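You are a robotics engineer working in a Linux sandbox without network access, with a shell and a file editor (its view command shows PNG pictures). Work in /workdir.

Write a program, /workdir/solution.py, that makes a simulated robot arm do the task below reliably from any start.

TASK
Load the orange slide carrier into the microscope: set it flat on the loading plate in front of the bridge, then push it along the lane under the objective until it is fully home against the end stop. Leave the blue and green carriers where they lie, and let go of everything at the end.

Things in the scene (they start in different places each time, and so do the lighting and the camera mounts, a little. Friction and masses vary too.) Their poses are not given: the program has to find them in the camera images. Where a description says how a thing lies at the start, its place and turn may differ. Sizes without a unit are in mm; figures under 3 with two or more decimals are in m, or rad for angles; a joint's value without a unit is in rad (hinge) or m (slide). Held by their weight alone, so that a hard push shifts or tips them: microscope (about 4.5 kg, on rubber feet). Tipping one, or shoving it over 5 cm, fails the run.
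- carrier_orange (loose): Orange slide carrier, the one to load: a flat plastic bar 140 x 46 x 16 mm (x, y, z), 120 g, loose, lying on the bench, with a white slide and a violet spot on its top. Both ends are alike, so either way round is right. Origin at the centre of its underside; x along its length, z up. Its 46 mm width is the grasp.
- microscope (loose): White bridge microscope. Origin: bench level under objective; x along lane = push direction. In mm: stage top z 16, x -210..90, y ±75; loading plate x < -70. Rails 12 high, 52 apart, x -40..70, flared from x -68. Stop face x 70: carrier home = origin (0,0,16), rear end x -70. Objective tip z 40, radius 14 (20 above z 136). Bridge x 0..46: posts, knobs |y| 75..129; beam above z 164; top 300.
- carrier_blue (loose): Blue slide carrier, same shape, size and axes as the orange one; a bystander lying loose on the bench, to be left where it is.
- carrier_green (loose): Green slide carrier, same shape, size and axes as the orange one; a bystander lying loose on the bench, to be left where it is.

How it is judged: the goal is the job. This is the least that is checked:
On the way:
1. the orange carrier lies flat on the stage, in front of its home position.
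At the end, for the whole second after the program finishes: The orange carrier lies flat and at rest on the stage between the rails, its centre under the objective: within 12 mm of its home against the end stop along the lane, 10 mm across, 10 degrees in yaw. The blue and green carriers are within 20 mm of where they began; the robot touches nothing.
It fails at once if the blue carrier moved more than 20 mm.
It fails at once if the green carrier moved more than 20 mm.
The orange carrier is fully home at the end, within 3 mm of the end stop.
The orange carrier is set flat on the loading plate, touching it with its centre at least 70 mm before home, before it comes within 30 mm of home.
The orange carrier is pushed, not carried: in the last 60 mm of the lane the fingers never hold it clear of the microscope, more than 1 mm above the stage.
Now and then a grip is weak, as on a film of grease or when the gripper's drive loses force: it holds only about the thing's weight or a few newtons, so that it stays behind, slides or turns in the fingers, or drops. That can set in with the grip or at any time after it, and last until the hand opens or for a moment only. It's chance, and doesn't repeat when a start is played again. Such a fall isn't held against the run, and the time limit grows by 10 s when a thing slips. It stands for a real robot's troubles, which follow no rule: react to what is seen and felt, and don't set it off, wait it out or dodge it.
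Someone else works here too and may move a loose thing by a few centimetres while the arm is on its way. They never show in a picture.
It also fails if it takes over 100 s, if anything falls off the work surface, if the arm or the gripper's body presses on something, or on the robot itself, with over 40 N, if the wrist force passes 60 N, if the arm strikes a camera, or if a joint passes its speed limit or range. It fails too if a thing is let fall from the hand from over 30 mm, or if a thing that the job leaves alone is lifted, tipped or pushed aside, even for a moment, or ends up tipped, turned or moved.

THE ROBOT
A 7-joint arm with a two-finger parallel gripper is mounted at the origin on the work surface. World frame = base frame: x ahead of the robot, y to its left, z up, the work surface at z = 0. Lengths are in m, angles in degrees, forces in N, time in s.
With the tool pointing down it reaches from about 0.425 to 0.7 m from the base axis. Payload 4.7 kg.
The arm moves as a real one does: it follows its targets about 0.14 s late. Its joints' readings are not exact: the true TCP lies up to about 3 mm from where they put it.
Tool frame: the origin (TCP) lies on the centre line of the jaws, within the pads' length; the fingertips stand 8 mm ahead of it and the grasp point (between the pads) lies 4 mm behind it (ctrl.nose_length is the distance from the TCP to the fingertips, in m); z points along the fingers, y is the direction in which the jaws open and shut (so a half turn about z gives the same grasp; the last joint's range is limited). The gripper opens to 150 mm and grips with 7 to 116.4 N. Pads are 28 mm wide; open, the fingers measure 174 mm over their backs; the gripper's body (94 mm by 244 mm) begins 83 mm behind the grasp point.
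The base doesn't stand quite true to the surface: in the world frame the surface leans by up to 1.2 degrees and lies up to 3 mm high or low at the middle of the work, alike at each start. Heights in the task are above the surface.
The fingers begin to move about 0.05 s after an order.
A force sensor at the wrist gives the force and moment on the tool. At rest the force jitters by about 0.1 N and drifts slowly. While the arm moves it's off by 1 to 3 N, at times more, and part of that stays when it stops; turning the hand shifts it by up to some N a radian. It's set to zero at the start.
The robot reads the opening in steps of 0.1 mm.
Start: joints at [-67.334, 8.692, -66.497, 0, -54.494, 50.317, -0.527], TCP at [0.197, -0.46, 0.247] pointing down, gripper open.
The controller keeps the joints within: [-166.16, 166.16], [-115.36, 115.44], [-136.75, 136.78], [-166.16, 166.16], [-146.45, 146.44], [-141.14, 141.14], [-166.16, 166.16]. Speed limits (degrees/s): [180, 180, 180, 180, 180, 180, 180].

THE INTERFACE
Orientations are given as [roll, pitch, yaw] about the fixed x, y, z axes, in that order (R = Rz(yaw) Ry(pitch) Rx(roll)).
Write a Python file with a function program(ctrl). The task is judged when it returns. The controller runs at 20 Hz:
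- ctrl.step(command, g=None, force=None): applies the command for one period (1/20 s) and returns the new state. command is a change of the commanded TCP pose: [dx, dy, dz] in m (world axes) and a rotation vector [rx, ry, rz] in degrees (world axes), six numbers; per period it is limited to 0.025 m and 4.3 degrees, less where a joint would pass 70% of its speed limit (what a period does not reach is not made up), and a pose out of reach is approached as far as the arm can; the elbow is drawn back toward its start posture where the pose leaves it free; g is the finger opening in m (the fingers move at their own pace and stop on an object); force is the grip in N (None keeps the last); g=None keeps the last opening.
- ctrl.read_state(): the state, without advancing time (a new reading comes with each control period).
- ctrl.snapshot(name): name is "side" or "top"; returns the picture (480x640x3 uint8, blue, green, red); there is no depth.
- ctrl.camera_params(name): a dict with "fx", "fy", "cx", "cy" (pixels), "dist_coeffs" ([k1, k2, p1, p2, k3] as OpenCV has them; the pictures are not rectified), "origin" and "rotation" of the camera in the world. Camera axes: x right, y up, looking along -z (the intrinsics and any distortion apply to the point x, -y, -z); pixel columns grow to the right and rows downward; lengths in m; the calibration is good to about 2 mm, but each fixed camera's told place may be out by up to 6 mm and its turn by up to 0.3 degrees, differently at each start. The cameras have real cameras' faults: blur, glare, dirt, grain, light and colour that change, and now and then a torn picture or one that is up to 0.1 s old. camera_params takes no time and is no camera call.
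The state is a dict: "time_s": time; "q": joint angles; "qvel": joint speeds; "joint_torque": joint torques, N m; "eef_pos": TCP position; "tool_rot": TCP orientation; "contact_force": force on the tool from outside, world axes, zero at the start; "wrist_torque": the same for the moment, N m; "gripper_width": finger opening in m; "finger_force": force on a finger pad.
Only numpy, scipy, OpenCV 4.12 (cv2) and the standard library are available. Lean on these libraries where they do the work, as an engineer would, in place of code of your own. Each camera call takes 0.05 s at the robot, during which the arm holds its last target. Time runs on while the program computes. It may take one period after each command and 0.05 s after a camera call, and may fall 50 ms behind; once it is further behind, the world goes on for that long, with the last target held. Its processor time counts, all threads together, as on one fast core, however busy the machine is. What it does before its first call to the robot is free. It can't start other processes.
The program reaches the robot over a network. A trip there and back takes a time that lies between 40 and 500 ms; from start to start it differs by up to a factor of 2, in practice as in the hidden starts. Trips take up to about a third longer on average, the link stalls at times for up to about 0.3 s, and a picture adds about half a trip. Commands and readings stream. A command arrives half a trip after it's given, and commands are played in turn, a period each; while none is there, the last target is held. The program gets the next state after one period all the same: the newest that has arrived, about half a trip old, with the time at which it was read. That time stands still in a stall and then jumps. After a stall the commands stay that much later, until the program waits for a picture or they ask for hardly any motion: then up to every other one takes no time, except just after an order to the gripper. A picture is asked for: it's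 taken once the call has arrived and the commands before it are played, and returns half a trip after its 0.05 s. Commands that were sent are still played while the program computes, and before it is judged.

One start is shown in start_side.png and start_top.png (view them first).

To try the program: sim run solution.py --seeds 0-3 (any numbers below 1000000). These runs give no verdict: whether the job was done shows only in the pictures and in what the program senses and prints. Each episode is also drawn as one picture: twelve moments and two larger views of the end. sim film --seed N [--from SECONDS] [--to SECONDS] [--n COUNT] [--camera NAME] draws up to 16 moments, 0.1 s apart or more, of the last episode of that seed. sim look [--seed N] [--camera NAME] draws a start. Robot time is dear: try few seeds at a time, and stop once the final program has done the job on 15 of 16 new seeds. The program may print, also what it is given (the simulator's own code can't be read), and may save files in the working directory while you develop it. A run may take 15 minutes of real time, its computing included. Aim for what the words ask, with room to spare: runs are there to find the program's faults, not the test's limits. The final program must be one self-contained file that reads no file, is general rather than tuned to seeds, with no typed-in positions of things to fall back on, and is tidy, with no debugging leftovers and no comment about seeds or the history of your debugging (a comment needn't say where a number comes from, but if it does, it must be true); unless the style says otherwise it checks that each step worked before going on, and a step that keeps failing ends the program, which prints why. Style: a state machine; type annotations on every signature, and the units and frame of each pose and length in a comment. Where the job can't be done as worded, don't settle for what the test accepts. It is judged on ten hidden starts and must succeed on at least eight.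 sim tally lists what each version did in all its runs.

View /workdir/start_side.png

View /workdir/start_top.png

```bash
cd /workdir; ls -la; sim --help; sim run --help; sim film --help; sim look --help; nproc; python3 -V
```

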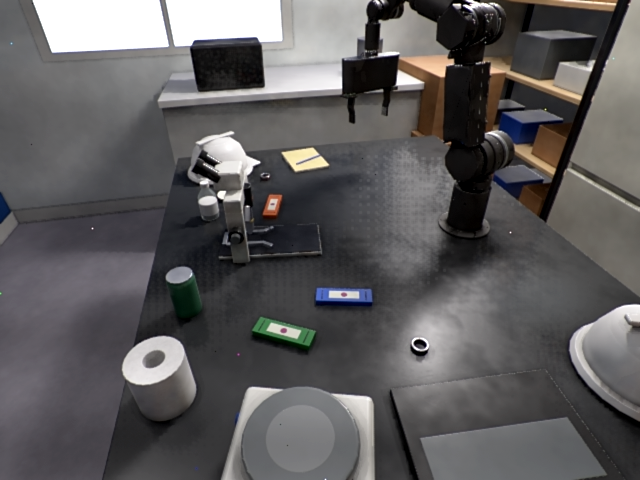

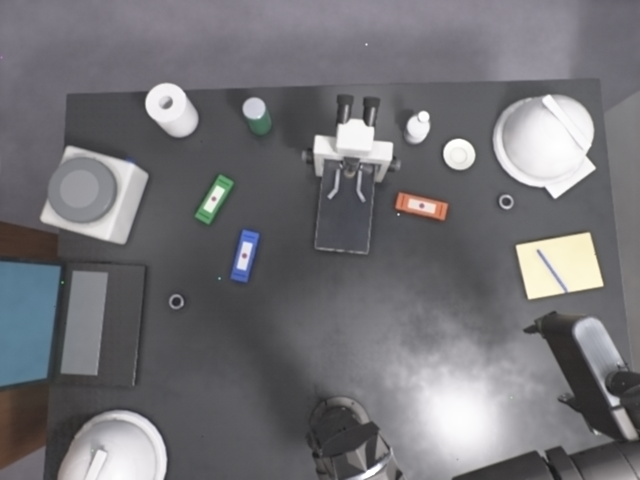

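```text
total 640
drwxr-xr-x  3 agent agent   4096 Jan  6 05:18 .
drwxr-xr-x 23 root  root    4096 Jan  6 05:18 ..
drwxr-xr-x  2 agent agent   4096 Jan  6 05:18 pics
-rw-r--r--  1 agent agent 337416 Jan  1  1970 start_side.png
-rw-r--r--  1 agent agent 302267 Jan  1  1970 start_top.png
usage: sim [-h] {run,look,film,tally} ...

positional arguments:
  {run,look,film,tally}

options:
  -h, --help            show this help message and exit
usage: sim run [-h] [--seeds SEEDS] [--film] program

positional arguments:
  program

options:
  -h, --help     show this help message and exit
  --seeds SEEDS
  --film
usage: sim film [-h] [--seed SEED] [--from START] [--to STOP] [--n N]
                [--camera CAMERA]

options:
  -h, --help       show this help message and exit
  --seed SEED
  --from START
  --to STOP
  --n N
  --camera CAMERA
usage: sim look [-h] [--seed SEED] [--camera CAMERA]

options:
  -h, --help       show this help message and exit
  --seed SEED
  --camera CAMERA
4
Python 3.13.15
```

```bash
cd /workdir; for s in 0 1 2 3 4 5; do sim look --seed $s; done; ls pics; sim tally
```

```text
picture: /workdir/pics/look_1.png
picture: /workdir/pics/look_2.png
picture: /workdir/pics/look_3.png
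picture: /workdir/pics/look_4.png
picture: /workdir/pics/look_5.png
picture: /workdir/pics/look_6.png
look_1.png
look_2.png
look_3.png
look_4.png
look_5.png
look_6.png
no runs yet
```

```bash
cd /workdir; mkdir -p data; cat > cap.py <<'E'
import numpy as np, cv2, pickle, time, os
def program(ctrl):
    d={}
    print(ctrl.read_state(), ctrl.nose_length, [a for a in dir(ctrl) if not a.startswith('_')])
    for n in ('top','side'):
        d[n+'_p']=ctrl.camera_params(n); print(d[n+'_p'])
        d[n]=[]
        for i in range(4):
            d[n].append(ctrl.snapshot(n)); print(ctrl.read_state()['time_s'])
    k=len(os.listdir('/workdir/data'))
    pickle.dump(d,open(f'/workdir/data/c{time.time_ns()}.pkl','wb'))
E
sim run cap.py --seeds 0-5; ls data; python3 -c "
import cv2;print(cv2.imread('pics/look_1.png').shape)"
```

View /workdir/pics/look_1.png

```text
seed 0: ran (4.79 s)
  peaks (forces smoothed over 0.04 s; joint_speed as a share of its limit): {'wrist_N': 4.9, 'joint_speed': 0.02}
  printed:
    {'time_s': 0.0, 'q': array([-67.65537786,   9.11400508, -67.134924  ,   0.25716159,
           -54.79983384,  50.07222333,  -0.53263755]), 'qvel': array([ 0.09127589, -0.69558248,  1.10982888,  0.12977985,  1.29230854,
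            5.15531162,  0.00977741]), 'joint_torque': array([ 3.93529836e-01, -2.90986732e+01,  2.27456772e+01, -8.69524051e-01,
            2.61656256e+00,  1.95845375e-01,  9.12204834e-03]), 'eef_pos': array([ 0.19443341, -0.45575418,  0.23741405]), 'tool_rot': array([179.73975157,  -1.11847137, 112.94337203]), 'contact_force': array([0., 0., 0.]), 'wrist_torque': array([-0.00137506, -0.00088944, -0.0020683 ]), 'finger_force': 0.0, 'gripper_width': 0.149968} 0.008 ['IKError', 'camera_params', 'nose_length', 'read_state', 'snapshot', 'step']
    {'fx': 427.7066666666666, 'fy': 427.7066666666666, 'cx': 319.5, 'cy': 239.5, 'dist_coeffs': array([-0.05,  0.06,  0.  ,  0.  ,  0.  ]), 'origin': array([0.35873942, 0.04521897, 1.16534278]), 'rotation': array([  7.85529293,  -0.97444488, -90.4161026 ])}
    0.2667
    0.7583
    1.2
    1.6333
    {'fx': 392.58, 'fy': 392.03, 'cx': 317.79, 'cy': 239.69, 'dist_coeffs': array([-0.05533,  0.06123, -0.00026,  0.00124, -0.02078]), 'origin': array([0.66821334, 0.9634318 , 0.6695723 ]), 'rotation': array([ 56.14195773,  -1.23668459, 171.61983725])}
    2.0833
    2.5167
    2.9417
    3.375
seed 1: ran (5.83 s)
  peaks (forces smoothed over 0.04 s; joint_speed as a share of its limit): {'wrist_N': 4.9, 'joint_speed': 0.02}
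  printed:
    {'time_s': 0.0, 'q': array([-67.65475649,   9.11457453, -67.13579055,   0.25654309,
           -54.79965831,  50.07386687,  -0.53386572]), 'qvel': array([ 0.10794798, -0.65324133,  1.32734872,  0.22841114,  1.30661997,
            5.06877044,  0.04244108]), 'joint_torque': array([ 3.94898298e-01, -2.90884905e+01,  2.27505724e+01, -8.57402736e-01,
            2.62563314e+00,  1.99756229e-01,  8.96261531e-03]), 'eef_pos': array([ 0.19442865, -0.45574088,  0.23740293]), 'tool_rot': array([179.7402996 ,  -1.12137594, 112.94506999]), 'contact_force': array([0., 0., 0.]), 'wrist_torque': array([ 0.00204102, -0.00466977,  0.0013816 ]), 'finger_force': 0.0, 'gripper_width': 0.149968} 0.008 ['IKError', 'camera_params', 'nose_length', 'read_state', 'snapshot', 'step']
    {'fx': 427.7066666666666, 'fy': 427.7066666666666, 'cx': 319.5, 'cy': 239.5, 'dist_coeffs': array([-0.05,  0.06,  0.  ,  0.  ,  0.  ]), 'origin': array([0.34048511, 0.05580043, 1.18701595]), 'rotation': array([  8.31791238,  -0.72053771, -91.1616643 ])}
    0.3833
    0.9833
    1.55
    2.1
    {'fx': 392.58, 'fy': 392.03, 'cx': 317.79, 'cy': 239.69, 'dist_coeffs': array([-0.05533,  0.06123, -0.00026,  0.00124, -0.02078]), 'origin': array([0.66752138, 0.97833193, 0.68484768]), 'rotation': array([ 55.72098376,   0.84958464, 170.01745011])}
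    2.675
    3.2583
    3.8167
    4.3667
seed 2: ran (6.15 s)
  peaks (forces smoothed over 0.04 s; joint_speed as a share of its limit): {'wrist_N': 4.9, 'joint_speed': 0.02}
  printed:
    {'time_s': 0.0, 'q': array([-67.65392013,   9.1145958 , -67.13539091,   0.25710365,
           -54.80033434,  50.07436537,  -0.53345162]), 'qvel': array([ 0.27635893, -0.60775211,  1.27257625,  0.04666188,  1.29254562,
            5.0105965 ,  0.00719832]), 'joint_torque': array([ 3.93346137e-01, -2.90978371e+01,  2.27353536e+01, -8.69635120e-01,
            2.61935221e+00,  1.96536457e-01, -1.89210595e-03]), 'eef_pos': array([ 0.19443706, -0.4557311 ,  0.23740491]), 'tool_rot': array([179.73975606,  -1.12216824, 112.94564132]), 'contact_force': array([0., 0., 0.]), 'wrist_torque': array([ 0.00051402,  0.0026817 , -0.00146055]), 'finger_force': 0.0, 'gripper_width': 0.149968} 0.008 ['IKError', 'camera_params', 'nose_length', 'read_state', 'snapshot', 'step']
    {'fx': 427.7066666666666, 'fy': 427.7066666666666, 'cx': 319.5, 'cy': 239.5, 'dist_coeffs': array([-0.05,  0.06,  0.  ,  0.  ,  0.  ]), 'origin': array([0.35179542, 0.07237639, 1.19357231]), 'rotation': array([  8.02090848,  -2.41182699, -89.29630722])}
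    0.4
    0.975
    1.5833
    2.2167
    {'fx': 392.58, 'fy': 392.03, 'cx': 317.79, 'cy': 239.69, 'dist_coeffs': array([-0.05533,  0.06123, -0.00026,  0.00124, -0.02078]), 'origin': array([0.66471916, 0.98174169, 0.70701825]), 'rotation': array([ 55.17847177,  -0.49278518, 172.21538941])}
    2.8333
    3.425
    4.0167
    4.6667
seed 3: ran (4.34 s)
  peaks (forces smoothed over 0.04 s; joint_speed as a share of its limit): {'wrist_N': 4.9, 'joint_speed': 0.02}
  printed:
    {'time_s': 0.0, 'q': array([-67.65452278,   9.11448399, -67.13601153,   0.25703304,
           -54.79882202,  50.07353947,  -0.53325569]), 'qvel': array([ 0.2168465 , -0.58525059,  1.18175179,  0.07320734,  1.2373093 ,
            4.9128585 , -0.00766966]), 'joint_torque': array([ 4.03684189e-01, -2.90934887e+01,  2.27406698e+01, -8.78934460e-01,
            2.61908748e+00,  2.02446727e-01,  1.10877795e-02]), 'eef_pos': array([ 0.19443662, -0.45574514,  0.23740311]), 'tool_rot': array([179.73984515,  -1.12034053, 112.94481406]), 'contact_force': array([0., 0., 0.]), 'wrist_torque': array([-0.00135839, -0.00188841, -0.0028877 ]), 'finger_force': 0.0, 'gripper_width': 0.149968} 0.008 ['IKError', 'camera_params', 'nose_length', 'read_state', 'snapshot', 'step']
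    {'fx': 427.7066666666666, 'fy': 427.7066666666666, 'cx': 319.5, 'cy': 239.5, 'dist_coeffs': array([-0.05,  0.06,  0.  ,  0.  ,  0.  ]), 'origin': array([0.36586862, 0.05635894, 1.19241115]), 'rotation': array([  6.34508122,  -0.42928102, -88.66617849])}
    0.275
    0.6333
    1.0
    1.4
    {'fx': 392.58, 'fy': 392.03, 'cx': 317.79, 'cy': 239.69, 'dist_coeffs': array([-0.05533,  0.06123, -0.00026,  0.00124, -0.02078]), 'origin': array([0.64776354, 0.98729493, 0.6700401 ]), 'rotation': array([ 57.67105884,  -0.61441207, 171.69674893])}
    1.7917
    2.1833
    2.5417
    2.9333
seed 4: ran (4.42 s)
  peaks (forces smoothed over 0.04 s; joint_speed as a share of its limit): {'wrist_N': 4.9, 'joint_speed': 0.02}
  printed:
    {'time_s': 0.0, 'q': array([-67.65461006,   9.11460069, -67.13556637,   0.25753127,
           -54.79952869,  50.07349711,  -0.53460408]), 'qvel': array([ 0.1723235 , -0.69899367,  1.15190965,  0.15666867,  1.28103619,
            4.95939085, -0.00796527]), 'joint_torque': array([ 3.97000361e-01, -2.91060779e+01,  2.27369488e+01, -8.67767739e-01,
            2.61445526e+00,  2.09941719e-01, -4.35885350e-03]), 'eef_pos': array([ 0.19443853, -0.45574178,  0.23740451]), 'tool_rot': array([179.73933194,  -1.12066518, 112.94620626]), 'contact_force': array([0., 0., 0.]), 'wrist_torque': array([ 0.00536367, -0.00385241,  0.00575996]), 'finger_force': 0.0, 'gripper_width': 0.149968} 0.008 ['IKError', 'camera_params', 'nose_length', 'read_state', 'snapshot', 'step']
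    {'fx': 427.7066666666666, 'fy': 427.7066666666666, 'cx': 319.5, 'cy': 239.5, 'dist_coeffs': array([-0.05,  0.06,  0.  ,  0.  ,  0.  ]), 'origin': array([0.34304072, 0.04349054, 1.18825556]), 'rotation': array([ 8.55045475e+00,  6.39668430e-02, -8.92484138e+01])}
    0.2583
    0.6417
    1.025
    1.425
    {'fx': 392.58, 'fy': 392.03, 'cx': 317.79, 'cy': 239.69, 'dist_coeffs': array([-0.05533,  0.06123, -0.00026,  0.00124, -0.02078]), 'origin': array([0.68291036, 0.95028175, 0.6994996 ]), 'rotation': array([ 55.45676713,  -0.60091598, 168.74725386])}
    1.85
    2.25
    2.6333
    3.0
seed 5: ran (4.77 s)
  peaks (forces smoothed over 0.04 s; joint_speed as a share of its limit): {'wrist_N': 4.9, 'joint_speed': 0.02}
  printed:
    {'time_s': 0.0, 'q': array([-67.65447597,   9.11394183, -67.13572794,   0.25608547,
           -54.79941065,  50.07271635,  -0.53479228]), 'qvel': array([ 0.14936638, -0.74942775,  1.23892121,  0.12800255,  1.28756412,
            4.83843425, -0.07406764]), 'joint_torque': array([ 4.01247522e-01, -2.91085511e+01,  2.27462813e+01, -8.83621477e-01,
            2.61261777e+00,  1.94007611e-01,  1.32774370e-02]), 'eef_pos': array([ 0.19443123, -0.45574992,  0.23740912]), 'tool_rot': array([179.74074651,  -1.11928304, 112.94615329]), 'contact_force': array([0., 0., 0.]), 'wrist_torque': array([-0.00045329,  0.00121332,  0.00194496]), 'finger_force': 0.0, 'gripper_width': 0.149968} 0.008 ['IKError', 'camera_params', 'nose_length', 'read_state', 'snapshot', 'step']
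    {'fx': 427.7066666666666, 'fy': 427.7066666666666, 'cx': 319.5, 'cy': 239.5, 'dist_coeffs': array([-0.05,  0.06,  0.  ,  0.  ,  0.  ]), 'origin': array([0.35218754, 0.06688835, 1.17652822]), 'rotation': array([  7.57746911,  -1.82428563, -90.91114885])}
    0.275
    0.725
    1.125
    1.55
    {'fx': 392.58, 'fy': 392.03, 'cx': 317.79, 'cy': 239.69, 'dist_coeffs': array([-0.05533,  0.06123, -0.00026,  0.00124, -0.02078]), 'origin': array([0.64987484, 0.97584036, 0.68898562]), 'rotation': array([ 56.44869957,   1.03844833, 170.67735235])}
    1.9833
    2.45
    2.8833
    3.3417
6 run
c1799212788850480717.pkl
c1799212788935857499.pkl
c1799212790564918044.pkl
c1799212790721938439.pkl
c1799212797094143536.pkl
c1799212797856055971.pkl
(480, 640, 3)
```

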